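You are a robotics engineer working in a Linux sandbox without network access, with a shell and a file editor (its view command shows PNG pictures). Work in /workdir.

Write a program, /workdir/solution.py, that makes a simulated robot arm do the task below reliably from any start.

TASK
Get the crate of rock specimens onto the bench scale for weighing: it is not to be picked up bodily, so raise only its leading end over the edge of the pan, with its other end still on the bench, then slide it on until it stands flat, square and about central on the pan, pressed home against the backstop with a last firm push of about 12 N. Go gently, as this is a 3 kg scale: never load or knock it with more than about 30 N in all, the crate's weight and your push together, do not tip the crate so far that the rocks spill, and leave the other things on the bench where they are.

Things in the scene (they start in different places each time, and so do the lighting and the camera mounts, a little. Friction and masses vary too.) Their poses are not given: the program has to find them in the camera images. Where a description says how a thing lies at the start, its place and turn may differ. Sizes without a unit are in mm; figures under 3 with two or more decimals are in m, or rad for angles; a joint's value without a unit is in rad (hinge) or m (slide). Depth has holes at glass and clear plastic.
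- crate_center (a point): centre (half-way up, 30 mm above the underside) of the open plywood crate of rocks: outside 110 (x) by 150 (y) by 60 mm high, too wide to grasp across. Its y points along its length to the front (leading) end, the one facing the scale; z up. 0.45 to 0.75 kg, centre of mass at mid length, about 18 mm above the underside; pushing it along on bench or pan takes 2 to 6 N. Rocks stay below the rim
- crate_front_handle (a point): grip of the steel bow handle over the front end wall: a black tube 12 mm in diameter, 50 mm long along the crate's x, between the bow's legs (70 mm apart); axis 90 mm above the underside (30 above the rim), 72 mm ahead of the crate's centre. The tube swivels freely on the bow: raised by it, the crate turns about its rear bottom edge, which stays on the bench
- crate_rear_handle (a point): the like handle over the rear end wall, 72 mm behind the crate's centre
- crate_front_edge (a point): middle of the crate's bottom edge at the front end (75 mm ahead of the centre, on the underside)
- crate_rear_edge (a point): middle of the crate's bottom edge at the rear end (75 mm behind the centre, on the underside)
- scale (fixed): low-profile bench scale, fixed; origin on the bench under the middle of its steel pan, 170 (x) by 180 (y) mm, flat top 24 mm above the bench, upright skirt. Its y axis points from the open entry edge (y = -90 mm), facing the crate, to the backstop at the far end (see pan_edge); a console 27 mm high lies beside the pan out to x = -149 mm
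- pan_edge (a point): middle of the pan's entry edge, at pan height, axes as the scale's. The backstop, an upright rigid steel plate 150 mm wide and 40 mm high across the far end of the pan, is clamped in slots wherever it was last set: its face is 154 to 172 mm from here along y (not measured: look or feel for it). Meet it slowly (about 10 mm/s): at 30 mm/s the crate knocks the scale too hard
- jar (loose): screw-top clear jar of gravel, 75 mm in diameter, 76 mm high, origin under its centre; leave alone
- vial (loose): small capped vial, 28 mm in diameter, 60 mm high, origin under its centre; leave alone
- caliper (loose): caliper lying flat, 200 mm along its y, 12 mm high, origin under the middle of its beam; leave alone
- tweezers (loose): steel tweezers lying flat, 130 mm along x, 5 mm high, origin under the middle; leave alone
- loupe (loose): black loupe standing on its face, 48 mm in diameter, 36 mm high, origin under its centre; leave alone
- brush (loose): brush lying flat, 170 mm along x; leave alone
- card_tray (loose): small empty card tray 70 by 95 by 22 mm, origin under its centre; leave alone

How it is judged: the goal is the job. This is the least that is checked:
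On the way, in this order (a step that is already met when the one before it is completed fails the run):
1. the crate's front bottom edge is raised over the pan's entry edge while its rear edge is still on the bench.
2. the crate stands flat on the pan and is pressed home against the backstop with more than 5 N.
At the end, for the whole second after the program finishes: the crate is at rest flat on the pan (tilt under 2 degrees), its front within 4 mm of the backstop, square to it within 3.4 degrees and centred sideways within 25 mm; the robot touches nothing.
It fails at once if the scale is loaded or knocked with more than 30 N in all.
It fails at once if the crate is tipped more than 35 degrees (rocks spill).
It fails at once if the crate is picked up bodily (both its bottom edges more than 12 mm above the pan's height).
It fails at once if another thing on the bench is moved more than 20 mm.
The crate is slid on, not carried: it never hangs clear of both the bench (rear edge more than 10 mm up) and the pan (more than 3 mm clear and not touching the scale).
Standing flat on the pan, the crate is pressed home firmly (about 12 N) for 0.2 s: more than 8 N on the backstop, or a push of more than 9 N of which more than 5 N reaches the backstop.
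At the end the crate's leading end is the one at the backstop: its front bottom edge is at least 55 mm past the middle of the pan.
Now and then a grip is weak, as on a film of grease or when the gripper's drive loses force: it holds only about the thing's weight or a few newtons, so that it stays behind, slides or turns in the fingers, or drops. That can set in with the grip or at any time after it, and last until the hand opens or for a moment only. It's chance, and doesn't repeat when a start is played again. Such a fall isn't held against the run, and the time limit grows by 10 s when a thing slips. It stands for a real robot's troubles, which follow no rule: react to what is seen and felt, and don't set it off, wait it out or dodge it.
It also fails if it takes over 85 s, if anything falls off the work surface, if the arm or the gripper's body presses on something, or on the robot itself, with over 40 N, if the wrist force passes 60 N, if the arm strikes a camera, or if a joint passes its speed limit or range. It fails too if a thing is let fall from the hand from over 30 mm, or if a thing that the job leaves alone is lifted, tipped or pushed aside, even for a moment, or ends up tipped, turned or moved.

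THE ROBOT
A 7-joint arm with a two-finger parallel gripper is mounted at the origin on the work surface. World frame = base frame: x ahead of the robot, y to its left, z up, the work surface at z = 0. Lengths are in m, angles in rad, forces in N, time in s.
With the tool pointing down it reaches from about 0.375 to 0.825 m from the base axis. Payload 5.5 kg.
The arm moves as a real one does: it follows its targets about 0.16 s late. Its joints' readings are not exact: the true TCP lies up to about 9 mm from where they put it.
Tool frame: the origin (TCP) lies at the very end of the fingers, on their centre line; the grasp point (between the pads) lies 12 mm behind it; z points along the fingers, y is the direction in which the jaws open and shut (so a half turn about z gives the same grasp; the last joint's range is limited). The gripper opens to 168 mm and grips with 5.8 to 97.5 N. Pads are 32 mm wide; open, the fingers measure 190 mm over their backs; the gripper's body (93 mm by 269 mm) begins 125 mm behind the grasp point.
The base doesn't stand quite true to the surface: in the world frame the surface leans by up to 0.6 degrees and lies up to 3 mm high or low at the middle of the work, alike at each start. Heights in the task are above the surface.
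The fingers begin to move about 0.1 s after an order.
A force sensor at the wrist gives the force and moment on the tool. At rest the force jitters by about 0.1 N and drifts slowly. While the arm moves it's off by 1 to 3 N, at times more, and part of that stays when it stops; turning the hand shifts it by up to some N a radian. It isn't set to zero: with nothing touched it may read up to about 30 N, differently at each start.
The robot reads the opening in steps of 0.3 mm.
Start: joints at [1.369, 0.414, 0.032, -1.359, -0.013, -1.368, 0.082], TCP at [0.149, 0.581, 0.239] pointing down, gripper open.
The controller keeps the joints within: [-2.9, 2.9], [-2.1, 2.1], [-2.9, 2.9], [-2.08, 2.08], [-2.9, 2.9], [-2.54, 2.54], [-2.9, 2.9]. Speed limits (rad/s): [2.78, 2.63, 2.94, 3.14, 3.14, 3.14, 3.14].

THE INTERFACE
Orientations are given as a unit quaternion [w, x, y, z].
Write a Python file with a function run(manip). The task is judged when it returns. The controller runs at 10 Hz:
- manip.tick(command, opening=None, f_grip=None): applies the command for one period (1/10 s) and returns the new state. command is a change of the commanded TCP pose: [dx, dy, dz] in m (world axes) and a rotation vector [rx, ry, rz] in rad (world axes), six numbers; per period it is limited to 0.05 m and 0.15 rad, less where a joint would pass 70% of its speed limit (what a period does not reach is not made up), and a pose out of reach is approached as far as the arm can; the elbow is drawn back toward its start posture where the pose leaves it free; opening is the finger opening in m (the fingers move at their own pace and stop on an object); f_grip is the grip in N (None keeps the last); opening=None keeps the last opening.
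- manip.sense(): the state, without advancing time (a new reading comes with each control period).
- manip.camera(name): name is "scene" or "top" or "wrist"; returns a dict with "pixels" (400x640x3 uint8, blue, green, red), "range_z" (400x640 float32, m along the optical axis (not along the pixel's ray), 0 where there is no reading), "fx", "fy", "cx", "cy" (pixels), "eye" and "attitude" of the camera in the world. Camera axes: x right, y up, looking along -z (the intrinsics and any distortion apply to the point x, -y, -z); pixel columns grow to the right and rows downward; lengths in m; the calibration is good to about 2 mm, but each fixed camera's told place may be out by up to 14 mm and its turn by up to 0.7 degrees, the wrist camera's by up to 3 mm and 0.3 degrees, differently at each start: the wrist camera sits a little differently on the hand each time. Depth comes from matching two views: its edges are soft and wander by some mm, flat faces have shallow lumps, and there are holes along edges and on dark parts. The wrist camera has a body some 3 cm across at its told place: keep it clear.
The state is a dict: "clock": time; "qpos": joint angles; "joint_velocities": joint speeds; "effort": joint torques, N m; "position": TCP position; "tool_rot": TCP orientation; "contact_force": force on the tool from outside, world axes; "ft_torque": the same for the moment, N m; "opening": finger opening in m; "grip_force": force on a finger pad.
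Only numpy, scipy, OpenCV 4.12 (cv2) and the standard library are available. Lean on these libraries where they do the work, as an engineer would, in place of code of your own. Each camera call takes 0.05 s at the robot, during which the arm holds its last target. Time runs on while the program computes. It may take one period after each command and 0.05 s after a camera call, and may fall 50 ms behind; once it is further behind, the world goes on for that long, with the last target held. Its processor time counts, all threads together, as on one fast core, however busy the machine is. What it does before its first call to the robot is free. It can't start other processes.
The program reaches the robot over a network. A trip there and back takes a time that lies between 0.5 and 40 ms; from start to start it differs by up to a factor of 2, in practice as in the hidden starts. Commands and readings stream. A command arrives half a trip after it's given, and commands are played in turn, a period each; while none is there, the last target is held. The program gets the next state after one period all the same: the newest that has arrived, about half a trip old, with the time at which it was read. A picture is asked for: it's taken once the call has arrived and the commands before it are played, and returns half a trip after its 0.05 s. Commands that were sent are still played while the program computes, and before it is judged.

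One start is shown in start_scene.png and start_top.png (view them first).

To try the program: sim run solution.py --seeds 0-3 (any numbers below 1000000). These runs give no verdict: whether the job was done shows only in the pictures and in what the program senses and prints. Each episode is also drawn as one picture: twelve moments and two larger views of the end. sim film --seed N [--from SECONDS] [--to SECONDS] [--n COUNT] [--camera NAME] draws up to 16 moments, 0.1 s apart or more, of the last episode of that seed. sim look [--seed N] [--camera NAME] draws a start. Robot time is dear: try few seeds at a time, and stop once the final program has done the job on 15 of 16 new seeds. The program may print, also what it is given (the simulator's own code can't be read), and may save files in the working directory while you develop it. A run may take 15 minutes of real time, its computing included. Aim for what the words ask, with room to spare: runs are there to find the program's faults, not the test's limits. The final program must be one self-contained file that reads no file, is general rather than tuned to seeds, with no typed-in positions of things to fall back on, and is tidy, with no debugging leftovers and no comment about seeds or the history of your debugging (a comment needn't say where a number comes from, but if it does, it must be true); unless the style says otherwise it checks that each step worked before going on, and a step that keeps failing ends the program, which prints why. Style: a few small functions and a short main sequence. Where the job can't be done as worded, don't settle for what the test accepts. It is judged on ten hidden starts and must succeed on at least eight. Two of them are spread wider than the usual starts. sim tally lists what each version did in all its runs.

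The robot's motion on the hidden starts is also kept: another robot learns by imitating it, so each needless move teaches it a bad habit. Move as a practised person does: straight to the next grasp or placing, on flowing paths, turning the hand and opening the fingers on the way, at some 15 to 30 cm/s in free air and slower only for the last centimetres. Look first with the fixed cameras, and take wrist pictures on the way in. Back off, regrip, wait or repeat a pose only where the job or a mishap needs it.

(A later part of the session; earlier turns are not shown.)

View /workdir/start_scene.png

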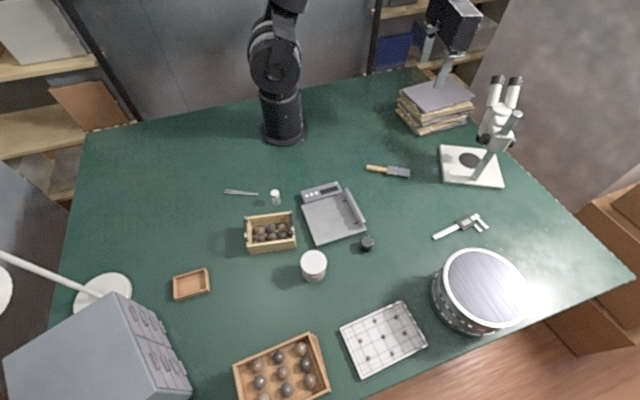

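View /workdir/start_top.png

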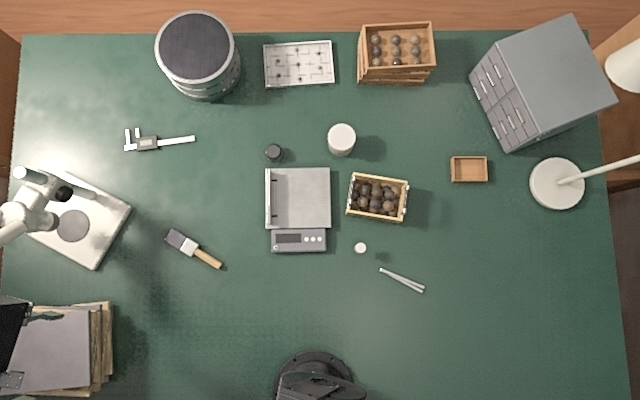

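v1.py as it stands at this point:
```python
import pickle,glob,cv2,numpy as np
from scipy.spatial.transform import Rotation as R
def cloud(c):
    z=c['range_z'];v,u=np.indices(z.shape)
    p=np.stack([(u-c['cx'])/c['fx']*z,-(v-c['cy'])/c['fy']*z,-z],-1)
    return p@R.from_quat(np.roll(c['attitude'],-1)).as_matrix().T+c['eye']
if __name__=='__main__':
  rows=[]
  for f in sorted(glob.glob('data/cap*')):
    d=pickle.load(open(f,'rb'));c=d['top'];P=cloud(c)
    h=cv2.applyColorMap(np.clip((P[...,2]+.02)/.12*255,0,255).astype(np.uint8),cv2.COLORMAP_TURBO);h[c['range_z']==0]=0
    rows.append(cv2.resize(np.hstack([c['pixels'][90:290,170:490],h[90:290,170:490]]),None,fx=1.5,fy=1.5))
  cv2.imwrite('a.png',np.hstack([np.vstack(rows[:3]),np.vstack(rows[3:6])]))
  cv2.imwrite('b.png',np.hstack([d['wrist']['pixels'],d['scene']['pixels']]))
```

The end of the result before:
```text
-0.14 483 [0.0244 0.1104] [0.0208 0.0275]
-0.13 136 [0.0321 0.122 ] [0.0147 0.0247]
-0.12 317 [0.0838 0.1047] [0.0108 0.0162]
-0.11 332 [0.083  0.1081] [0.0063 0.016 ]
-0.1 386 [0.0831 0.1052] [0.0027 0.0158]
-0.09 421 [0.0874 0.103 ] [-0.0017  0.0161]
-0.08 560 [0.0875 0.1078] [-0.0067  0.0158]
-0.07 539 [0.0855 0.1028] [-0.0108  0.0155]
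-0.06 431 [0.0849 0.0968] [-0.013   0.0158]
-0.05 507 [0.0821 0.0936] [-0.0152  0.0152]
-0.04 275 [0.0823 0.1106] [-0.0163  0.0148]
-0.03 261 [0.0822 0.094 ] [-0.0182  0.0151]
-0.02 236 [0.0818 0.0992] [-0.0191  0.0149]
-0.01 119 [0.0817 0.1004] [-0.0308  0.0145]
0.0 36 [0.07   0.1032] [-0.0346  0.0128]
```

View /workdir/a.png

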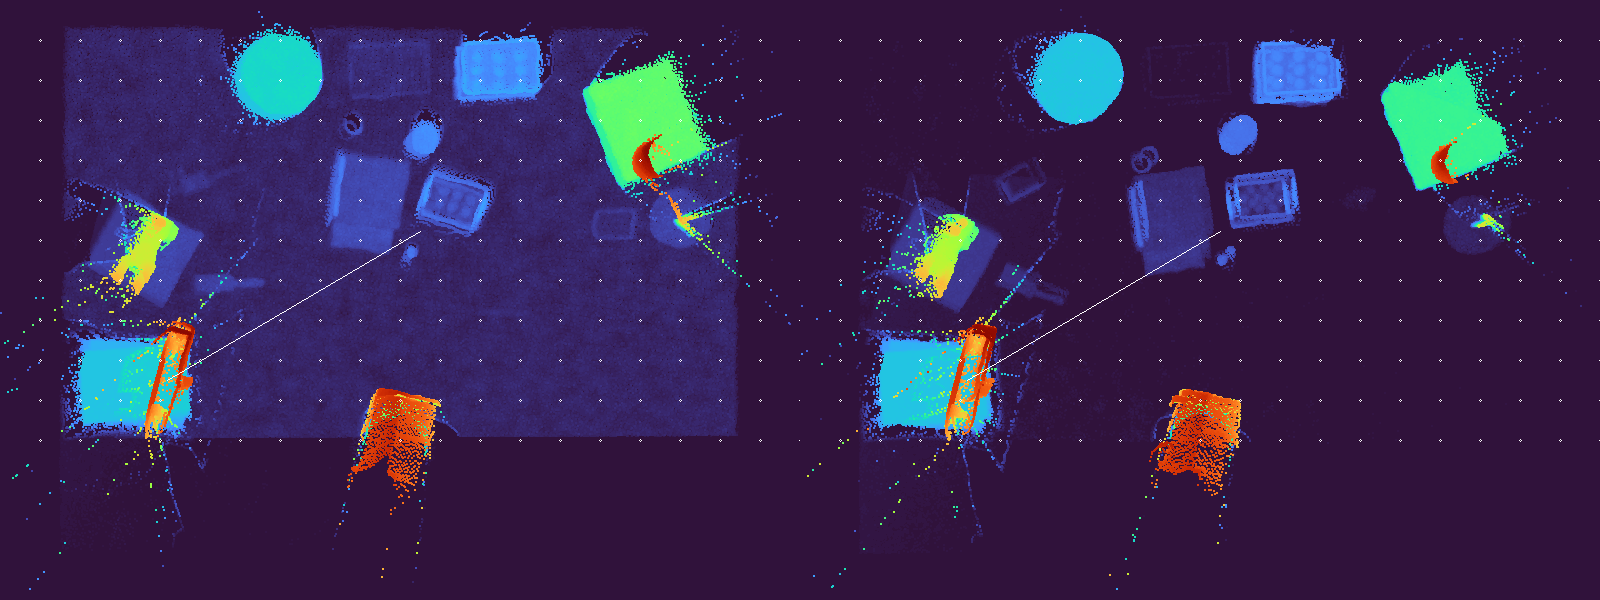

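```bash
cd /workdir; cat > perc.py <<'E'
import cv2
import numpy as np
from scipy.optimize import least_squares
from scipy.spatial.transform import Rotation as Rot

cv2.setNumThreads(1)

def boxes(*rows):
    b = np.array(rows, float).reshape(-1, 3, 2) / 1000
    return b.mean(2), (b[..., 1] - b[..., 0]) / 2

def scale_shape(stop=163):
    return boxes((-85, 85, 0, 180, -50, 24), (-149, -85, 15, 165, -50, 27), (-75, 75, stop, stop + 4, 0, 64))

CRATE = boxes((-55, -48, -150, 0, 0, 60), (48, 55, -150, 0, 0, 60), (-55, 55, -7, 0, 0, 60), (-55, 55, -150, -143, 0, 60),
              (-55, 55, -150, 0, 0, 35), (-35, 35, -9, 3, 84, 96), (-35, 35, -153, -141, 84, 96))

def rotation(q):
    return Rot.from_quat(np.roll(q, -1))

def cloud(shot, step=1):
    z = shot["range_z"][::step, ::step]
    v, u = np.nonzero(z)
    z = z[v, u]
    p = np.c_[(u * step - shot["cx"]) / shot["fx"] * z, (shot["cy"] - v * step) / shot["fy"] * z, -z]
    return p @ rotation(shot["attitude"]).as_matrix().T + shot["eye"]

def bench_plane(p):
    a = np.c_[p[:, :2], np.ones(len(p))]
    plane = np.array([0, 0, np.percentile(p[:, 2], 30)])
    for band in (0.012, 0.007, 0.004, 0.003):
        near = abs(p[:, 2] - a @ plane) < band
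        plane = np.linalg.lstsq(a[near], p[near, 2], rcond=None)[0]
    return plane

def search(p, shape, margin=0.012):
    cell = 0.005
    lo = p[:, :2].min(0)
    ij = np.round((p[:, :2] - lo) / cell).astype(int)
    H = np.zeros(ij.max(0) + 1, np.float32)
    np.maximum.at(H, tuple(ij.T), np.clip(p[:, 2], 0, 0.11))
    mid, half = shape
    lo_s, hi_s = (mid - half).min(0)[:2], (mid + half).max(0)[:2]
    centre = (lo_s + hi_s) / 2
    n = int((np.linalg.norm(hi_s - lo_s) / 2 + margin) / cell)
    g = (np.indices((2 * n + 1, 2 * n + 1)).transpose(1, 2, 0) - n) * cell
    best = (np.inf,)
    for yaw in np.radians(np.arange(0, 360, 6)):
        r = Rot.from_euler("z", yaw).as_matrix()[:2, :2]
        out = (abs((g @ r + centre)[:, :, None] - mid[:, :2]) - half[:, :2]).max(-1)
        T = ((out < cell / 2) * (mid + half)[:, 2]).max(-1).astype(np.float32)
        M = (out.min(-1) < margin).astype(np.float32)
        cost = cv2.matchTemplate(H, T, cv2.TM_SQDIFF, mask=M) / M.sum()
        i = np.unravel_index(cost.argmin(), cost.shape)
        if cost[i] < best[0]:
            best = cost[i], lo + (np.array(i) + n) * cell - r @ centre, yaw
    return best
E
cat > v3.py <<'E'
from perc import *
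import pickle,glob,time
for f in sorted(glob.glob('data/cap*')):
    d=pickle.load(open(f,'rb'));t=time.time()
    p=cloud(d['top']);p=p[(p[:,0]>.25)&(p[:,0]<.95)&(abs(p[:,1])<.5)]
    pl=bench_plane(p[::10]);p[:,2]-=p[:,:2]@pl[:2]+pl[2]
    a=search(p,scale_shape());b=search(p,CRATE)
    print(f,pl.round(4),[(np.sqrt(x[0]).round(4),x[1].round(3),round(np.degrees(x[2]))) for x in(a,b)],time.time()-t)
E
python3 v3.py
```

```text
data/cap0_305426.pkl [ 0.0023 -0.0006  0.0101] [(np.float32(0.0075), array([ 0.617, -0.008]), 354), (np.float32(0.0201), array([ 0.577, -0.206]), 162)] 0.5100264549255371
data/cap1_287115.pkl [-0.0047  0.0069 -0.004 ] [(np.float32(0.0074), array([ 0.59 , -0.001]), 12), (np.float32(0.0204), array([ 0.587, -0.07 ]), 6)] 0.4368164539337158
data/cap2_315374.pkl [-0.0048 -0.001   0.0063] [(np.float32(0.008), array([ 0.588, -0.055]), 348), (np.float32(0.0209), array([ 0.577, -0.25 ]), 174)] 0.40420985221862793
data/cap3_318570.pkl [-0.0038 -0.0105  0.0045] [(np.float32(0.008), array([0.576, 0.054]), 6), (np.float32(0.019), array([ 0.537, -0.165]), 174)] 0.38715434074401855
data/cap4_303016.pkl [-0.0026 -0.0025 -0.0115] [(np.float32(0.0077), array([ 0.517, -0.013]), 354), (np.float32(0.0209), array([ 0.457, -0.231]), 162)] 0.4829089641571045
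data/cap5_291299.pkl [-0.0035  0.0001 -0.021 ] [(np.float32(0.0074), array([0.517, 0.002]), 354), (np.float32(0.022), array([ 0.472, -0.216]), 162)] 0.4272801876068115
```

```bash
cd /workdir; cat perc.py > cap2.py; cat >> cap2.py <<'E'
import pickle
def run(m):
    top=m.camera('top')
    p=cloud(top);p=p[(p[:,0]>.25)&(p[:,0]<.95)&(abs(p[:,1])<.5)]
    pl=bench_plane(p[::10]);p[:,2]-=p[:,:2]@pl[:2]+pl[2]
    a=search(p,scale_shape());b=search(p,CRATE)
    c=b[1]+.075*np.array([np.sin(b[2]),-np.cos(b[2])]); yaw=b[2] if np.cos(b[2]-a[2])>0 else b[2]-np.pi
    h=c+.072*np.array([-np.sin(yaw),np.cos(yaw)])
    s=m.sense();P=s['position'].copy();Q=rotation(s['tool_rot'])
    out=[]
    def go(g,r,T,shots=()):
        nonlocal P,Q
        n=int(T*10);rv=(r*Q.inv()).as_rotvec();u=np.linspace(0,1,n+1);u=u*u*(3-2*u)
        for i,d in enumerate(np.diff(u)):
            s=m.tick(np.r_[(g-P)*d,rv*d],opening=.06)
            if i in shots: out.append((m.camera('wrist'),s,m.sense()))
        P,Q=g,r
    r=Rot.from_euler('z',yaw)*Rot.from_euler('x',np.pi)
    go(np.r_[h,.2],r,3.2,(21,25,29))
    go(np.r_[h,.2],r,.6,(5,))
    go(np.r_[h,.13],r,.8,(4,))
    go(np.r_[h,.13],r,.6,(5,))
    pickle.dump((top,out,a,b),open('data/fly_%d.pkl'%int(top['eye'][0]*1e6),'wb'))
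E
sim run cap2.py --seeds 0-2; cat > v4.py <<'E'
from v1 import *
f=sorted(glob.glob('data/fly*'))[0]
top,out,a,b=pickle.load(open(f,'rb'));rows=[]
for c,s,s2 in out:
    P=cloud(c);print(s['clock'],s2['clock'],s['position'].round(4),s2['position'].round(4),c['eye'].round(4),s['contact_force'].round(2))
    h=cv2.applyColorMap(np.clip((P[...,2]+.02)/.13*255,0,255).astype(np.uint8),cv2.COLORMAP_TURBO);h[c['range_z']==0]=0
    rows.append(np.vstack([c['pixels'][:280],h[:280]]))
cv2.imwrite('a.png',np.vstack([np.hstack(rows[:3]),np.hstack(rows[3:])]))
E
python3 v4.py
```

View /workdir/a.png

```text
seed 0: ran (7.4 s, 0.3 s of it while the program computed)
  peaks (forces smoothed over 0.04 s; joint_speed as a share of its limit): {'wrist_N': 3.14, 'joint_speed': 0.27}
seed 1: ran (7.32 s, 0.27 s of it while the program computed)
  peaks (forces smoothed over 0.04 s; joint_speed as a share of its limit): {'wrist_N': 2.87, 'joint_speed': 0.26}
seed 2: ran (7.42 s, 0.39 s of it while the program computed)
  peaks (forces smoothed over 0.04 s; joint_speed as a share of its limit): {'wrist_N': 2.78, 'joint_speed': 0.26}
seed 0 drawn, picture: /workdir/pics/film_9_0.png
seed 1 drawn, picture: /workdir/pics/film_9_1.png
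seed 2 drawn, picture: /workdir/pics/film_9_2.png
3 run
2.5333 2.6167 [0.4524 0.1262 0.2136] [0.4688 0.1031 0.2123] [0.5132 0.1546 0.4507] [-2.17 -4.09 -1.83]
3.0167 3.1 [0.5231 0.0198 0.209 ] [0.5347 0.0015 0.2076] [0.5869 0.0389 0.4463] [-1.91 -5.22 -2.07]
3.5 3.5833 [ 0.57   -0.0519  0.2047] [ 0.576  -0.061   0.2037] [ 0.6349 -0.0378  0.4421] [-2.5  -4.72 -2.3 ]
4.3833 4.4667 [ 0.5876 -0.0728  0.2006] [ 0.5871 -0.0728  0.2008] [ 0.6532 -0.0583  0.4378] [-3.   -4.07 -1.97]
4.9667 5.0417 [ 0.5881 -0.073   0.1765] [ 0.5877 -0.073   0.1663] [ 0.6527 -0.0586  0.4106] [-2.85 -5.09 -1.05]
5.9417 6.0167 [ 0.5873 -0.0732  0.1296] [ 0.5875 -0.0732  0.1301] [ 0.6532 -0.0586  0.3669] [-2.99 -4.24 -1.74]
```

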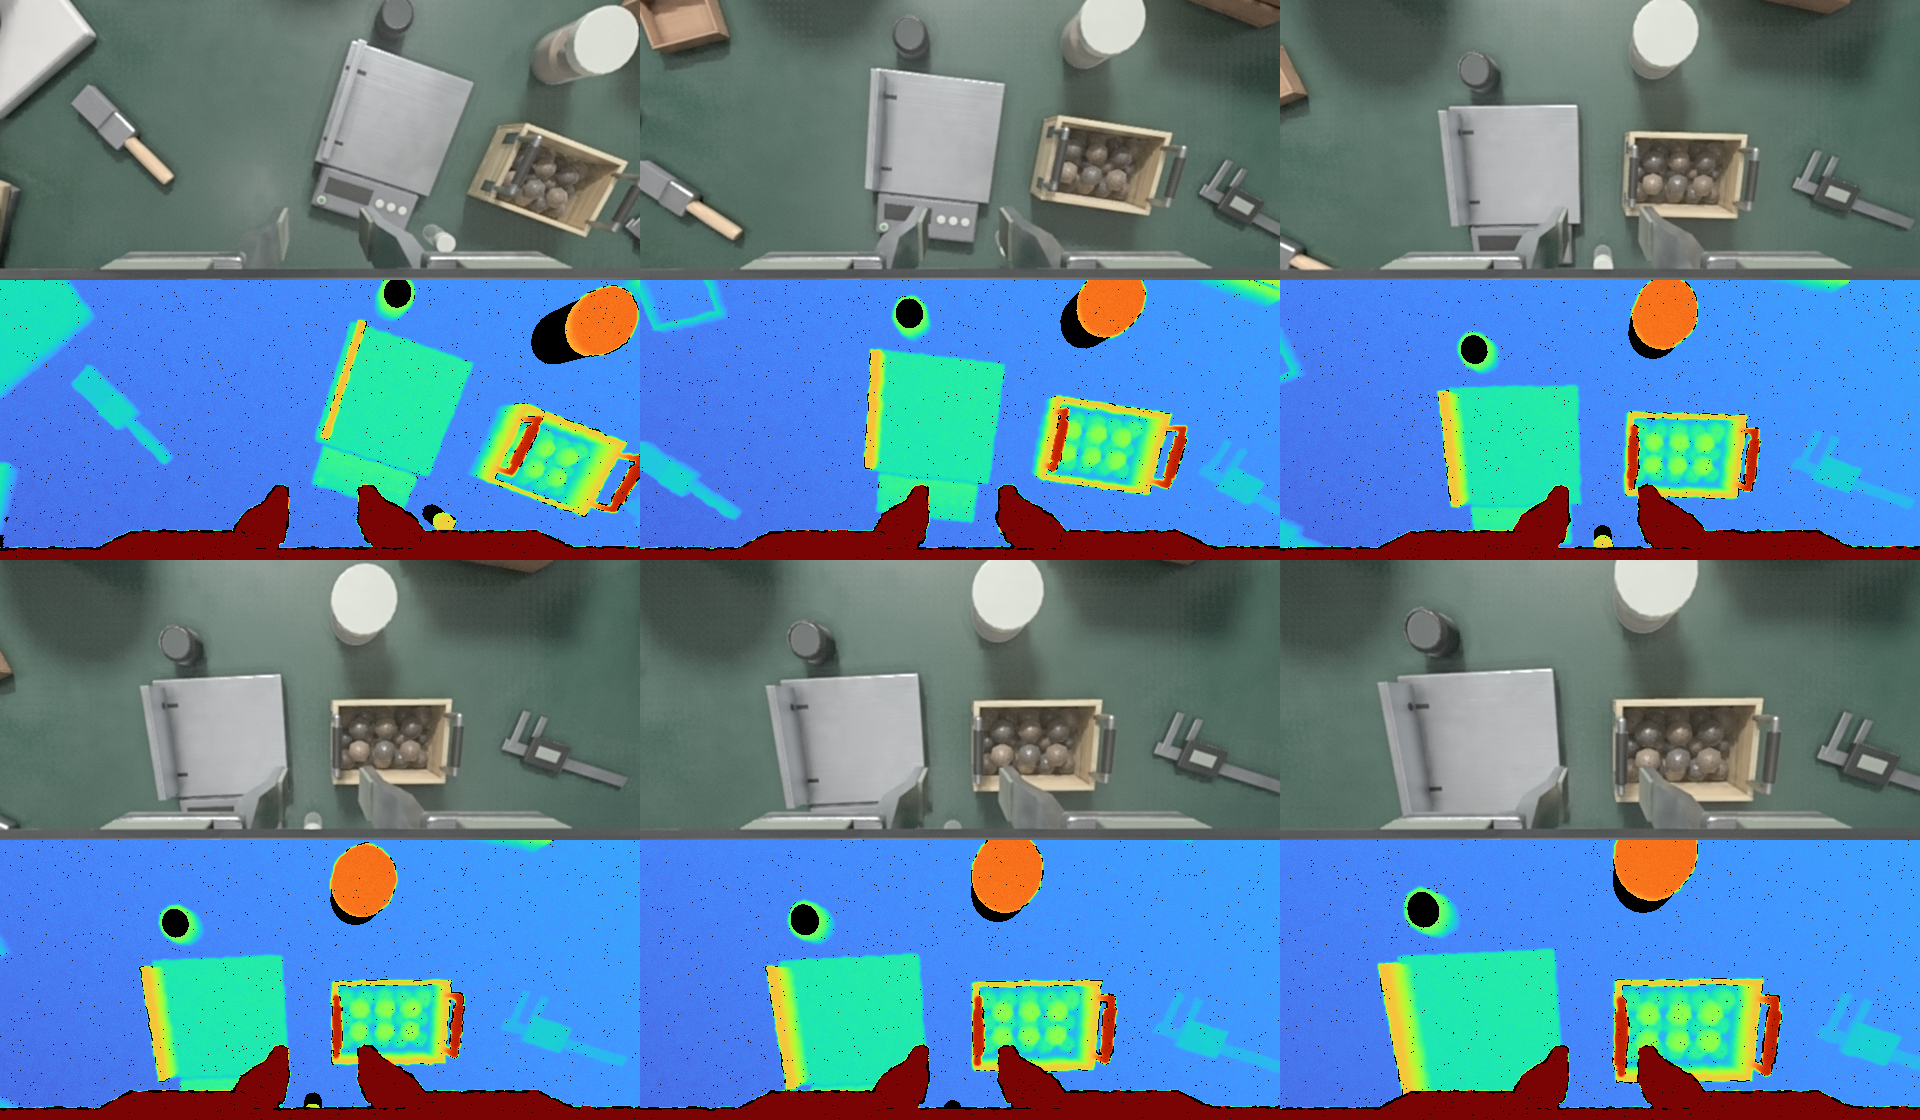

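```bash
cd /workdir; cat >> perc.py <<'E'

def distance(p, shape):
    mid, half = shape
    q = abs(p[:, None] - mid) - half
    return (np.sqrt((np.maximum(q, 0) ** 2).sum(-1)) + np.minimum(q.max(-1), 0)).min(1)

def local(p, origin, yaw, tilt=0.0):
    return (p - origin) @ Rot.from_euler("ZX", [yaw, tilt]).as_matrix()

def fit(res, x0):
    r = least_squares(res, x0, loss="cauchy", f_scale=0.002, x_scale='jac', max_nfev=15, xtol=1e-4, ftol=1e-3)
    return r.x, np.mean(abs(r.fun) < .003), r.nfev
def thin(p,n): return p[np.random.default_rng(0).permutation(len(p))[:n]]
E
cat > v5.py <<'E'
from perc import *
import pickle,glob,time
np.set_printoptions(suppress=True,linewidth=200)
for f in sorted(glob.glob('data/fly*')):
  top,out,a,b=pickle.load(open(f,'rb'));print(a,b)
  yaw=b[2];o=b[1]
  if np.cos(b[2]-a[2])<0: o=o+.15*np.array([np.sin(yaw),-np.cos(yaw)]);yaw-=np.pi
  S=[];C=[]
  for c,s,s2 in out:
    t=time.time()
    p=cloud(c,2);p=p[(np.linalg.norm(p[:,:2]-a[1],axis=1)<.3)&(p[:,2]<.115)]
    pl=bench_plane(p[::5]);p[:,2]-=p[:,:2]@pl[:2]+pl[2]
    q=thin(p[(distance(local(p,np.r_[a[1],0],a[2]),scale_shape())<.02)&(p[:,2]>.005)],1500)
    x,g,n=fit(lambda x:distance(local(q,np.r_[x[:2],0],x[2]),scale_shape(x[3]*1000)),np.r_[a[1],a[2],.163]);t1=time.time()
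    q=thin(p[(distance(local(p,np.r_[o,0],yaw),CRATE)<.025)&(p[:,2]>.05)],800)
    y,g2,n2=fit(lambda x:distance(local(q,x[:3],x[3],x[4]),CRATE),np.r_[o,0,yaw,0])
    print(pl.round(4),(x*[1000,1000,57.296,1000]).round(1),round(g,2),n,(y*[1000,1000,1000,57.296,57.296]).round(1),round(g2,2),n2,round(t1-t,3),round(time.time()-t1,3))
    p=cloud(c);p[:,2]-=p[:,:2]@pl[:2]+pl[2];p=p[p[:,2]<.115]
    S.append(local(p,np.r_[x[:2],0],x[2]));C.append(local(p,y[:3],y[3],y[4]))
def draw(P,shape,i,j,sel):
    im=np.full((560,900,3),255,np.uint8);k=3500
    off=(-.19,-.03) if shape is CRATE else (-.03,-.03)
    if i==0: off=(-.16,-.03)
    for P_,col in zip(P,[(255,0,0),(0,160,0),(0,0,0),(200,0,200),(0,150,200),(100,100,100)]):
        q=P_[sel(P_)]
        for u,v in zip((q[:,i]-off[0])*k,560-(q[:,j]-off[1])*k): cv2.circle(im,(int(u),int(v)),1,col,-1)
    for m,h in zip(*shape): cv2.rectangle(im,(int((m[i]-h[i]-off[0])*k),int(560-(m[j]-h[j]-off[1])*k)),(int((m[i]+h[i]-off[0])*k),int(560-(m[j]+h[j]-off[1])*k)),(0,0,255))
    return im
cv2.imwrite('a.png',np.vstack([np.hstack([draw(S,scale_shape(x[3]*1000),1,2,lambda p:abs(p[:,0])<.03),draw(S,scale_shape(),0,2,lambda p:abs(p[:,1]-.09)<.04)]),
 np.hstack([draw(C,CRATE,1,2,lambda p:abs(p[:,0])<.02),draw(C,CRATE,0,2,lambda p:(abs(p[:,1]+.075)<.03)|(abs(p[:,1]+.003)<.005))])]))
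E
OMP_NUM_THREADS=1 python3 v5.py
```

View /workdir/a.png

View /workdir/pics/film_9_0.png

```text
(np.float32(5.4952947e-05), array([ 0.59001518, -0.00137832]), np.float64(0.20943951023931956)) (np.float32(0.0004167427), array([ 0.58716277, -0.07040907]), np.float64(0.10471975511965978))
[ 0.0096 -0.0015 -0.0034] [602.5 -18.2   9.3 165.6] 0.96 7 [603.5 -85.1  -0.8   6.6  -0. ] 0.87 12 0.048 0.061
[ 0.0098 -0.0048 -0.0036] [601.5 -17.1   9.  161.1] 0.96 10 [603.5 -86.2  -0.4   6.6   0.1] 0.9 13 0.054 0.062
[ 0.0096 -0.007  -0.0038] [601.2 -19.2   8.8 161.7] 0.96 6 [600.3 -83.3  10.2   6.9   4.2] 0.85 12 0.036 0.056
[ 0.0093 -0.0074 -0.0038] [602.8 -18.6   9.2 158.1] 0.94 7 [603.  -87.8  -0.6   6.9  -0. ] 0.9 12 0.04 0.049
[ 0.0093 -0.0076 -0.0038] [602.2 -18.5   9.1 161.5] 0.97 12 [601.4 -83.5  10.    6.5   4. ] 0.87 14 0.054 0.071
[ 0.0098 -0.0074 -0.0041] [602.8 -18.5   8.7 161.8] 0.97 7 [602.6 -87.6  -0.6   6.6  -0.1] 0.89 10 0.041 0.057
(np.float32(5.5880333e-05), array([ 0.61742731, -0.00784688]), np.float64(6.178465552059927)) (np.float32(0.00040313238), array([ 0.57683389, -0.20632424]), np.float64(2.827433388230814))
[ 0.011  -0.004  -0.0039] [607.6 -10.3 351.6 163.7] 0.94 7 [618.8 -65.9  -0.6 -18.8   0.1] 0.87 5 0.039 0.038
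[ 0.01   -0.0075 -0.0037] [607.6 -10.1 351.9 160.5] 0.96 4 [618.2 -66.6  -0.4 -18.5   0.2] 0.89 7 0.029 0.046
[ 0.0102 -0.0092 -0.0045] [607.3 -10.2 352.1 160.1] 0.96 10 [616.9 -66.8  -0.4 -17.8   0.2] 0.89 14 0.048 0.064
[ 0.0109 -0.0095 -0.0052] [608.4 -10.9 353.2 157.7] 0.96 5 [616.8 -66.8  -0.8 -18.2  -0.1] 0.87 12 0.033 0.057
[ 0.0108 -0.0098 -0.0052] [606.6 -10.9 351.8 157.2] 0.95 9 [617.9 -67.2  -0.7 -18.5  -0.1] 0.9 8 0.047 0.049
[ 0.0107 -0.0098 -0.0052] [606.4 -10.4 351.8 161. ] 0.97 9 [617.7 -66.7  -0.7 -17.9  -0. ] 0.89 7 0.038 0.051
(np.float32(6.426602e-05), array([ 0.58759111, -0.05466247]), np.float64(6.073745796940266)) (np.float32(0.00043815505), array([ 0.5771628 , -0.24956515]), np.float64(3.036872898470133))
[ 0.009   0.0014 -0.0027] [587.2 -50.2 350.7 159.4] 0.95 6 [591.2 -94.9  -0.3  -4.4   0.2] 0.87 5 0.037 0.038
[ 0.0095 -0.0021 -0.0027] [585.7 -48.5 350.3 154.7] 0.96 6 [591.1 -96.3  -0.3  -4.4   0.2] 0.88 5 0.036 0.04
[ 0.0094 -0.004  -0.0028] [585.5 -50.  350.5 155. ] 0.95 7 [589.9 -97.4  -0.5  -4.3   0.2] 0.87 4 0.037 0.031
[ 0.0097 -0.0045 -0.0031] [586.  -49.5 350.5 154.7] 0.96 5 [589.9 -97.5  -0.7  -4.1   0. ] 0.89 5 0.025 0.025
[ 0.0099 -0.0045 -0.0033] [586.3 -50.2 350.8 155.1] 0.97 11 [590.3 -97.3  -0.7  -4.3  -0.1] 0.89 5 0.031 0.028
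[ 0.0096 -0.0047 -0.0032] [585.7 -50.6 350.5 155.7] 0.97 12 [590.3 -97.3  -0.7  -4.1  -0.1] 0.92 5 0.034 0.032
```

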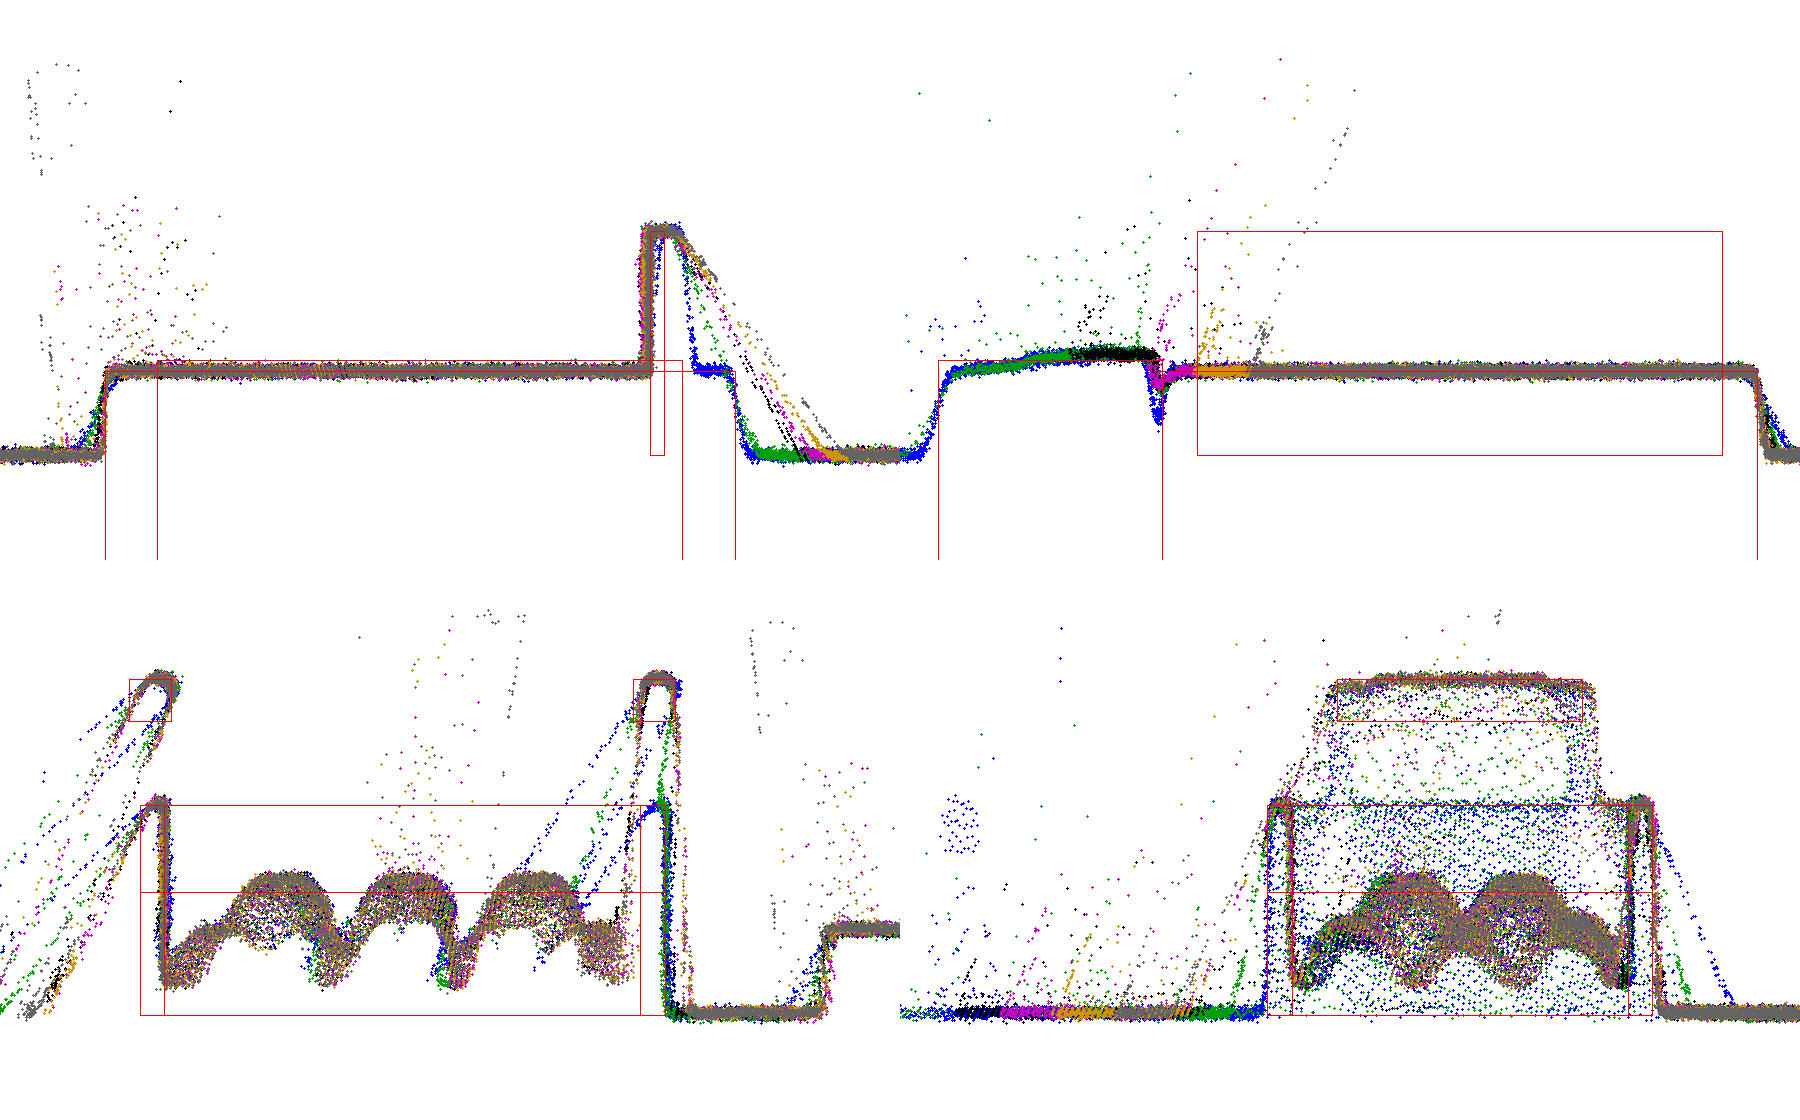

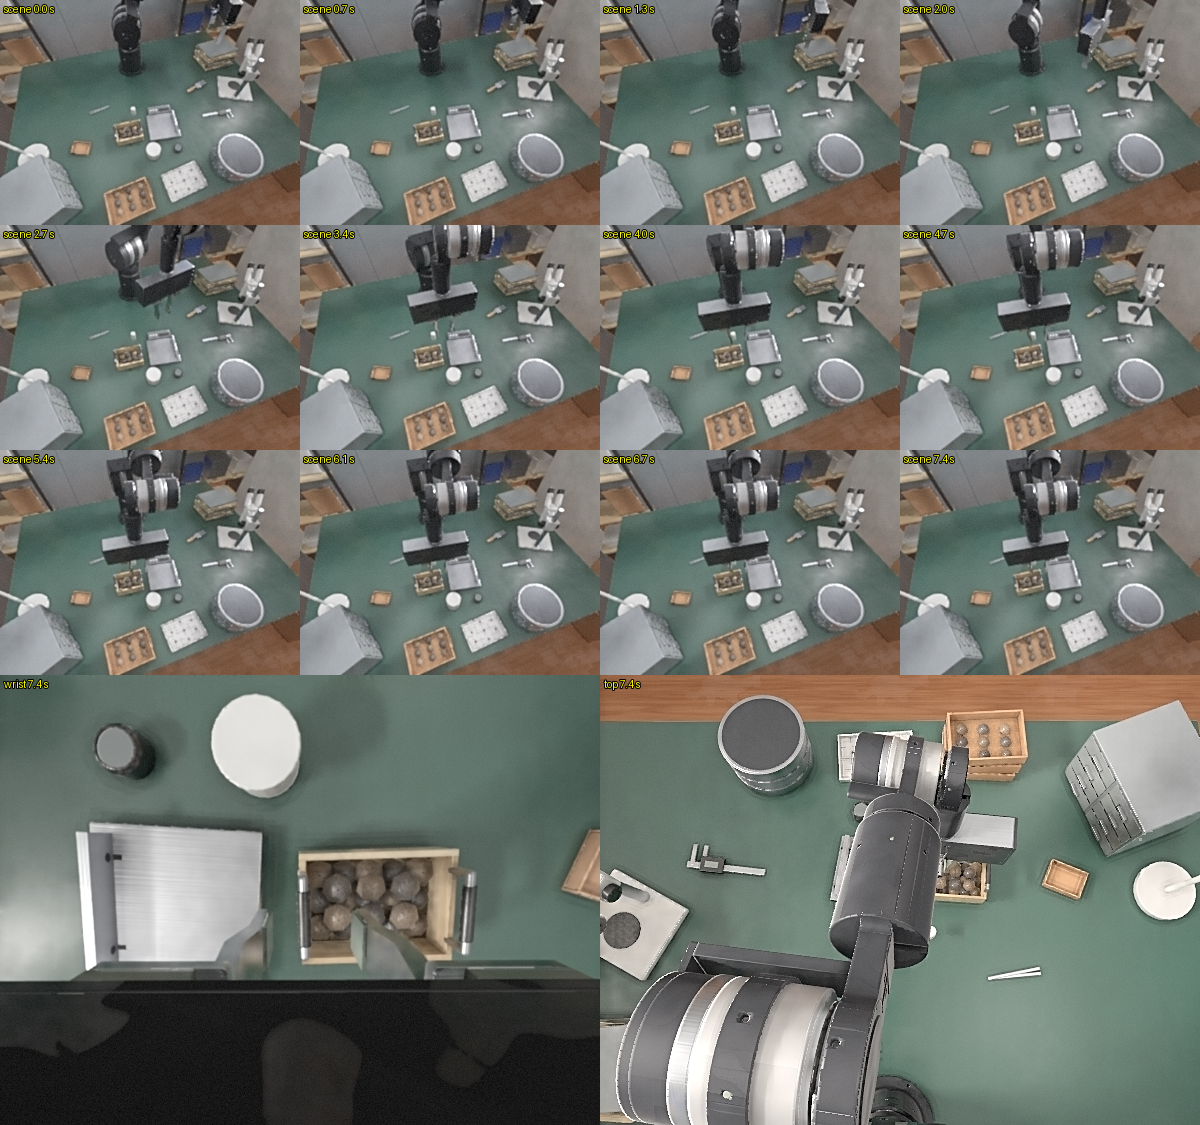

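```bash
cd /workdir; cat > solution.py <<'E'
"""Slide the crate of rocks onto the bench scale and press it home.

The front handle is raised and the crate is drawn over the pan's edge by it. The last
push is made low on the rear wall, because 12 N at the height of a handle would tip it.

The scale's frame has its origin on the bench under the middle of the pan's entry edge,
y toward the backstop. A crate pose is (x, y, z, yaw, tilt) of its front bottom edge in it.
"""
from collections import namedtuple

import cv2
import numpy as np
from scipy.interpolate import CubicHermiteSpline, PchipInterpolator
from scipy.optimize import least_squares
from scipy.spatial.transform import Rotation as Rot

cv2.setNumThreads(1)

DT = 0.1
PAN = 0.024                             # height of the pan
LENGTH = 0.150                          # of the crate
HANDLE = np.array([0, -0.003, 0.090])   # front handle, from the front bottom edge
TUBE = 0.012                            # diameter of the handle
BITE = 0.013                            # fingertips below the handle's axis
CARRY_TILT = np.radians(16)
LEAN = np.radians(20)                   # of the pushing hand, to clear the rear handle
TIP = 0.011                             # from the TCP to the back of a shut finger
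OPEN, GRIP, PRESS = 0.045, 40.0, 12.5
DOWN = Rot.from_euler("x", np.pi)

Scale = namedtuple("Scale", "origin rot stop")   # stop: y of the backstop's face


class Failure(Exception):
    """The job cannot go on."""


# ---------------------------------------------------------------- seeing

def boxes(*rows):
    """Centres and half sizes of boxes given as (x0, x1, y0, y1, z0, z1) in mm."""
    b = np.reshape(rows, (-1, 3, 2)) / 1000
    return b.mean(2), (b[..., 1] - b[..., 0]) / 2


def scale_shape(stop):
    """Pan, console and backstop."""
    y = stop * 1000
    return boxes((-85, 85, 0, 180, -50, 24), (-149, -85, 15, 165, -50, 27), (-75, 75, y, y + 8, 0, 64))


CRATE = boxes((-55, -48, -150, 0, 0, 60), (48, 55, -150, 0, 0, 60),       # sides
              (-55, 55, -7, 0, 0, 60), (-55, 55, -150, -143, 0, 60),      # ends
              (-37, 37, -8, 2, 84, 96), (-37, 37, -152, -142, 84, 96),    # handles
              (-55, 55, -150, 0, 0, 30))                                  # rocks


def distance(points, shape):
    """Signed distance of points from a union of boxes."""
    q = abs(points[:, None] - shape[0]) - shape[1]
    return (np.linalg.norm(np.maximum(q, 0), axis=2) + np.minimum(q.max(2), 0)).min(1)


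def rotation(quat):
    return Rot.from_quat(np.roll(quat, -1))


def turn(yaw, tilt=0.0):
    return Rot.from_euler("ZX", [yaw, tilt])


def into(points, origin, rot):
    return (points - origin) @ rot.as_matrix()


def thin(points, count):
    if len(points) < 100:
        raise Failure("too little of the crate or the scale is in view")
    return points[np.linspace(0, len(points) - 1, min(count, len(points))).astype(int)]


def cloud(shot, step):
    """World points of a depth picture, without the fingers and their fringe."""
    depth = shot["range_z"]
    hand = cv2.dilate(np.uint8((depth > 0) & (depth < 0.25)), np.ones((7, 7)))
    v, u = np.multiply(np.nonzero(((depth > 0) & (hand == 0))[::step, ::step]), step)
    rays = np.c_[(u - shot["cx"]) / shot["fx"], (shot["cy"] - v) / shot["fy"], -np.ones(len(u))]
    return (rays * depth[v, u, None]) @ rotation(shot["attitude"]).as_matrix().T + shot["eye"]


def bench_frame(points):
    """Origin and rotation of a frame whose z = 0 is the bench."""
    p = thin(points, 4000)
    a = np.c_[p[:, :2], np.ones(len(p))]
    plane = np.array([0, 0, np.percentile(p[:, 2], 30)])
    for band in (0.012, 0.007, 0.004, 0.003):
        near = abs(p[:, 2] - a @ plane) < band
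        plane = np.linalg.lstsq(a[near], p[near, 2], rcond=None)[0]
    return np.array([0, 0, plane[2]]), Rot.from_rotvec([plane[1], -plane[0], 0])


def search(points, shape, yaws, cell=0.005, margin=0.012):
    """Rough position and yaw of a shape on the bench, by matching height maps."""
    corner = points[:, :2].min(0)
    cells = np.round((points[:, :2] - corner) / cell).astype(int)
    heights = np.zeros(cells.max(0) + 1, np.float32)
    np.maximum.at(heights, tuple(cells.T), np.clip(points[:, 2], 0, 0.11).astype(np.float32))
    mid, half = shape
    low, high = (mid - half).min(0)[:2], (mid + half).max(0)[:2]
    centre, n = (low + high) / 2, int((np.linalg.norm(high - low) / 2 + margin) / cell)
    grid = (np.indices((2 * n + 1, 2 * n + 1)).transpose(1, 2, 0) - n) * cell
    found = []
    for yaw in yaws:
        r = turn(yaw).as_matrix()[:2, :2]
        outside = (abs((grid @ r + centre)[:, :, None] - mid[:, :2]) - half[:, :2]).max(3)
        template = np.float32(((outside < cell / 2) * (mid + half)[:, 2]).max(2))
        mask = np.float32(outside.min(2) < margin)
        cost = cv2.matchTemplate(heights, template, cv2.TM_SQDIFF, mask=mask) / mask.sum()
        best = np.array(np.unravel_index(cost.argmin(), cost.shape))
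        found.append((cost.min(), np.r_[corner + (best + n) * cell - r @ centre, 0], yaw))
    return min(found, key=lambda f: f[0])[1:]


def fit(misses, guess):
    """Robust least squares; gives the solution and the share of points that agree."""
    for tolerance in (0.006, 0.002):
        result = least_squares(misses, guess, loss="cauchy", f_scale=tolerance, max_nfev=8, ftol=2e-3)
        guess = result.x
    return guess, np.mean(abs(result.fun) < 0.003)


def fit_scale(points, scale):
    points = points[np.linalg.norm(points - scale.origin, axis=1) < 0.3]
    origin, level = bench_frame(points)
    p = into(points, origin, level)
    x, y, _ = into(scale.origin, origin, level)
    yaw = (level.inv() * scale.rot).as_rotvec()[2]
    p = p[p[:, 2] > 0.006]
    near = distance(into(p, [x, y, 0], turn(yaw)), scale_shape(scale.stop)) < 0.022
    p = thin(p[near], 1500)
    (x, y, yaw, stop), share = fit(
        lambda v: distance(into(p, [v[0], v[1], 0], turn(v[2])), scale_shape(v[3])), [x, y, yaw, scale.stop])
    if share < 0.7:
        raise Failure("the scale was not recognised")
    return Scale(origin + level.apply([x, y, 0]), level * turn(yaw), np.clip(stop, 0.154, 0.172))


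def resting(x, y, yaw, support):
    """Pose of the crate at rest on the "bench", on the pan's "edge" or flat on the "pan"."""
    if support == "edge":
        tilt = np.arcsin(PAN / (LENGTH - np.clip(y, 0, 0.090)))
        return np.array([x, y, LENGTH * np.sin(tilt), yaw, tilt])
    return np.array([x, y, PAN if support == "pan" else 0, yaw, 0])


def fit_crate(points, scale, guess, support):
    """Pose of the resting crate near a guess, and the share of points that agree."""
    def seen_from(p, place):
        pose = resting(*place, support)
        return into(p, pose[:3], turn(*pose[3:]))

    p, place = into(points, scale.origin, scale.rot), guess[[0, 1, 3]]
    local = seen_from(p, place)
    p = p[(local[:, 2] > 0.046) & (abs(local[:, :2] + [0, LENGTH / 2]) < [0.080, 0.105]).all(1)]
    p = thin(p[distance(p, scale_shape(scale.stop)) > 0.005], 700)
    place, share = fit(lambda v: distance(seen_from(p, v), CRATE), place)
    return resting(*place, support), share


def survey(manip):
    """Scale and crate from the top camera, anywhere within the arm's reach."""
    points = cloud(manip.camera("top"), 1)
    points = points[(points[:, 0] > 0.2) & (np.hypot(points[:, 0], points[:, 1]) < 0.88)
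                    & (abs(points[:, 1]) < 0.5)]
    origin, level = bench_frame(points)
    p = into(points, origin, level)
    place, yaw = search(p, scale_shape(0.163), np.radians(np.arange(-90, 91, 6)))
    scale = fit_scale(points, Scale(origin + level.apply(place), level * turn(yaw), 0.163))
    p = into(points, scale.origin, scale.rot)
    before_pan = (abs(p[:, 0]) < 0.25) & (abs(p[:, 1] + 0.18) < 0.25)
    place, yaw = search(p[before_pan], CRATE, np.radians(np.arange(-48, 49, 6)))
    return scale, fit_crate(points, scale, np.r_[place, yaw, 0], "bench")[0]


def find_crate(arm, scale, guess):
    """Pose of the crate from a wrist picture, whichever way it has come to rest."""
    points = cloud(arm.manip.camera("wrist"), 2)
    fits = [fit_crate(points, scale, guess + [0, shift, 0, 0, 0], support)
            for shift in (0, -0.03, -0.06) for support in ("bench", "edge", "pan")]
    crate, share = max(fits, key=lambda f: f[1])
    if share < 0.6:
        raise Failure("the crate was not found again")
    return crate


# ---------------------------------------------------------------- moving

class Arm:
    """Keeps the commanded pose: TCP position and rotation vector from pointing down."""

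    def __init__(self, manip):
        self.manip, self.state = manip, manip.sense()
        self.pose = np.r_[self.state["position"], (rotation(self.state["tool_rot"]) * DOWN.inv()).as_rotvec()]
        self.velocity = np.zeros(6)
        self.opening = OPEN

    def step(self, pose):
        spin = (Rot.from_rotvec(pose[3:]) * Rot.from_rotvec(self.pose[3:]).inv()).as_rotvec()
        self.state = self.manip.tick(np.r_[pose[:3] - self.pose[:3], spin], self.opening, GRIP)
        self.velocity, self.pose = (pose - self.pose) / DT, pose

    def hold(self, seconds):
        for _ in range(round(seconds / DT)):
            self.step(self.pose)

    def path(self, poses, seconds, end_velocity=0.0):
        """Poses, one a period, that flow on from the present motion through the given ones."""
        knots, t = np.array([self.pose, *poses]), np.r_[0, np.cumsum(np.ceil(np.divide(seconds, DT) - 1e-6))] * DT
        slopes = PchipInterpolator(t, knots)(t, 1)
        slopes[0], slopes[-1] = self.velocity, end_velocity
        return iter(CubicHermiteSpline(t, knots, slopes)(np.arange(DT, t[-1] + DT / 2, DT)))

    def move(self, poses, seconds):
        for pose in self.path(poses, seconds):
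            self.step(pose)

    def force(self, scale):
        return scale.rot.inv().apply(self.state["contact_force"])

    def place(self, scale):
        return into(self.state["position"], scale.origin, scale.rot)

    def holds_handle(self):
        return abs(self.state["opening"] - TUBE) < 0.003


def hand_at(scale, point, yaw=0.0, lean=0.0):
    """Arm pose for a TCP point, yaw and lean in the scale's frame."""
    return np.r_[scale.origin + scale.rot.apply(point), (scale.rot * turn(yaw, lean)).as_rotvec()]


def at_handle(scale, crate, above=0.0):
    return hand_at(scale, crate[:3] + turn(*crate[3:]).apply(HANDLE) + [0, 0, above - BITE], crate[3])


# ---------------------------------------------------------------- the job

def approach(arm, scale, crate):
    """Fly toward the front handle and measure scale and crate again on the way in."""
    over = at_handle(scale, crate, 0.07)
    sight = at_handle(scale, crate, 0.12)
    sight += (arm.pose - sight) * 0.09 / np.linalg.norm((arm.pose - sight)[:3])
    flight = arm.path([sight, over], [np.linalg.norm((arm.pose - sight)[:3]) / 0.25, 1.1])
    while np.linalg.norm((arm.pose - over)[:2]) > 0.07:
        arm.step(next(flight))
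    points = cloud(arm.manip.camera("wrist"), 2)
    arm.step(next(flight))
    rough, scale = scale, fit_scale(points, scale)
    arm.step(next(flight))
    front = into(rough.origin + rough.rot.apply(crate[:3]), rough.origin, rough.rot)
    crate, share = fit_crate(points, scale, np.r_[front, crate[3:]], "bench")
    if share < 0.6:
        raise Failure("the crate was not recognised")
    return scale, crate


def grasp(arm, scale, crate):
    """Come down astride the front handle and close on it; True if it is held."""
    over = at_handle(scale, crate, 0.035)
    arm.move([over, at_handle(scale, crate)], [0.3 + np.linalg.norm((over - arm.pose)[:3]) / 0.25, 0.6])
    arm.opening = 0.0
    for _ in range(15):
        arm.hold(DT)
        if arm.state["grip_force"] > GRIP / 2:
            break
    return arm.holds_handle()


def raise_front(arm, scale, crate):
    """Raise the front, square the crate up and draw it over the pan's edge; True if still held."""
    x, y, z, yaw, tilt = crate
    height = LENGTH * np.sin(CARRY_TILT)
    clear = max(y, min(y + 0.025, -0.012 - 0.055 * abs(np.sin(yaw))))
    raised = np.array([0.7 * x, clear, height, 0.7 * yaw, CARRY_TILT])
    over = np.array([0, 0.045, height, 0, CARRY_TILT])
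    poses = [at_handle(scale, raised), at_handle(scale, over)]
    seconds = [0.9, max(0.8, np.linalg.norm((poses[1] - poses[0])[:3]) / 0.07)]
    for pose in arm.path(poses, seconds, np.r_[scale.rot.apply([0, 0.06, 0]), 0, 0, 0]):
        arm.step(pose)
        if not arm.holds_handle():
            return False
    return True


def slide_on(arm, scale):
    """Draw the crate along the pan, lowering its front until the pan takes the weight."""
    goal = scale.stop - 0.015 + HANDLE[1]
    flat = PAN + HANDLE[2] - BITE
    point = into(arm.pose[:3], scale.origin, scale.rot)
    loaded = arm.force(scale)[2]
    for _ in range(60):
        relief = arm.force(scale)[2] - loaded
        if goal - point[1] < 0.003 and relief > 4:
            return True
        point[1] += DT * min(0.06, 2.5 * (goal - point[1]))
        point[2] -= DT * np.clip(0.002 * (5 - relief), -0.01, 0.008 if point[2] > flat + 0.003 else 0.004)
        arm.step(hand_at(scale, point))
        if not arm.holds_handle() or point[2] < flat - 0.006:
            return False
    return False


def go_behind(arm, scale):
    """Let go and pass over the crate to its rear wall, measuring it on the way."""
    here = into(arm.pose[:3], scale.origin, scale.rot)
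    arm.opening = 0.03
    arm.hold(0.3)
    rear = here[1] - HANDLE[1] - LENGTH
    flight = arm.path([hand_at(scale, [0, here[1] - 0.005, 0.135]),
                       hand_at(scale, [0, here[1] - 0.07, 0.160], lean=LEAN / 3),
                       hand_at(scale, [0, rear - 0.03, 0.125], lean=LEAN)], [0.5, 0.5, 0.7])
    for _ in range(10):
        arm.step(next(flight))
    arm.opening = 0.0
    points = cloud(arm.manip.camera("wrist"), 2)
    arm.step(next(flight))
    crate, share = fit_crate(points, scale, np.array([0, rear + LENGTH, PAN, 0, 0]), "pan")
    print("behind", crate, share)
    rear = crate[1] - LENGTH - TIP
    arm.move([hand_at(scale, [crate[0], rear - 0.018, 0.125], lean=LEAN),
              hand_at(scale, [crate[0], rear - 0.008, PAN + 0.022], lean=LEAN)], [0.6, 0.8])
    return crate


def press_home(arm, scale):
    point = into(arm.pose[:3], scale.origin, scale.rot)
    arm.hold(0.2)
    free, held = arm.force(scale)[1], 0
    for _ in range(150):
        push = free - arm.force(scale)[1]
        held += push > PRESS - 1
        if held > 5:
            return
        point[1] += DT * (0.004 if push < 7 else 0.0002 * (PRESS - push))
        arm.step(hand_at(scale, point, lean=LEAN))


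def run(manip):
    scale, crate = survey(manip)
    print(scale.origin, scale.stop, crate)
    arm = Arm(manip)
    scale, crate = approach(arm, scale, crate)
    print(scale.origin, scale.stop, crate)
    manip.scale = scale
    ok = grasp(arm, scale, crate) and raise_front(arm, scale, crate) and slide_on(arm, scale)
    print(ok)
    if not ok:
        return
    crate = go_behind(arm, scale)
    press_home(arm, scale)
    p = into(arm.pose[:3], scale.origin, scale.rot)
    arm.move([hand_at(scale, p + [0, -0.015, 0.005], lean=LEAN), hand_at(scale, p + [0, -0.02, 0.12], lean=LEAN / 2)], [0.5, 0.8])
    print(find_crate(arm, scale, np.array([0, scale.stop, PAN, 0, 0])))
E
cat > harness.py <<'E'

import pickle as _pk, sys as _sys
_run = run
class _M:
    def __init__(s, m): s.m=m; s.log=[]; s.shots=[]; s.cmd=m.sense()['position'].copy(); s.scale=None; s.hook=None
    def sense(s): return s.m.sense()
    def camera(s,n):
        c=s.m.camera(n); s.shots.append((n,s.m.sense()['clock'],c)); return c
    def tick(s,c,opening=None,f_grip=None):
        f=_sys._getframe(1); names=[]
        while f and f.f_code.co_name!='run':
            if 'scale' in f.f_locals: s.scale=f.f_locals['scale']
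            names.append(f.f_code.co_name); f=f.f_back
        if s.hook: c,opening,f_grip=s.hook(s,names,c,opening,f_grip)
        st=s.m.tick(c,opening,f_grip); s.cmd=s.cmd+c[:3]
        s.log.append(('/'.join(n for n in names[::-1] if n not in('step','move','hold')),s.cmd.copy(),st)); return st
def run(manip):
    np.set_printoptions(precision=4,suppress=True,linewidth=200)
    m=_M(manip); m.hook=globals().get('_hook')
    try: _run(m)
    finally:
        m.camera('wrist')
        tag=int(m.shots[0][2]['eye'][0]*1e6); print('tag',tag)
        _pk.dump((m.log,m.shots,m.scale and (m.scale.origin,m.scale.rot.as_matrix(),m.scale.stop)),open('data/log_%d.pkl'%tag,'wb'))
E
cat > show.py <<'E'
import pickle,sys,numpy as np
np.set_printoptions(precision=1,suppress=True,linewidth=200,formatter={'float':lambda x:'%6.1f'%x})
log,shots,(o,R,stop)=pickle.load(open('data/log_%s.pkl'%sys.argv[1],'rb'))
t0,t1=(float(x) for x in (sys.argv[2:4] or (0,99)))
for n,c,s in log:
    if t0<=s['clock']<=t1: print('%5.2f %-12s'%(s['clock'],n[-12:]),(c-o)@R*1e3,(s['position']-o)@R*1e3,(s['contact_force']-log[0][2]['contact_force'])@R,'%5.1f %5.1f'%(s['opening']*1e3,s['grip_force']))
E
cat solution.py harness.py > dev.py; sim run dev.py --seeds 0; python3 show.py 315374
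```

```text
seed 0: stopped at 0.30 s: the program stopped with an error, or used up its computing time (0.3 s, 0.13 s of it while the program computed)
  peaks (forces smoothed over 0.04 s; joint_speed as a share of its limit): {'wrist_N': 0.04, 'joint_speed': 0.0}
  printed:
    Traceback (most recent call last):
      File "/workdir/dev.py", line 383, in run
        try: _run(m)
             ~~~~^^^
      File "/workdir/dev.py", line 349, in run
        scale, crate = survey(manip)
                       ~~~~~~^^^^^^^
      File "/workdir/dev.py", line 178, in survey
        scale = fit_scale(points, Scale(origin + level.apply(place), level * turn(yaw), 0.163))
      File "/workdir/dev.py", line 144, in fit_scale
        raise Failure("the scale was not recognised")
    program.Failure: the scale was not recognised
    tag 315374
1 run
Traceback (most recent call last):
  File "/workdir/show.py", line 3, in <module>
    log,shots,(o,R,stop)=pickle.load(open('data/log_%s.pkl'%sys.argv[1],'rb'))
              ^^^^^^^^^^
TypeError: cannot unpack non-iterable NoneType object
```

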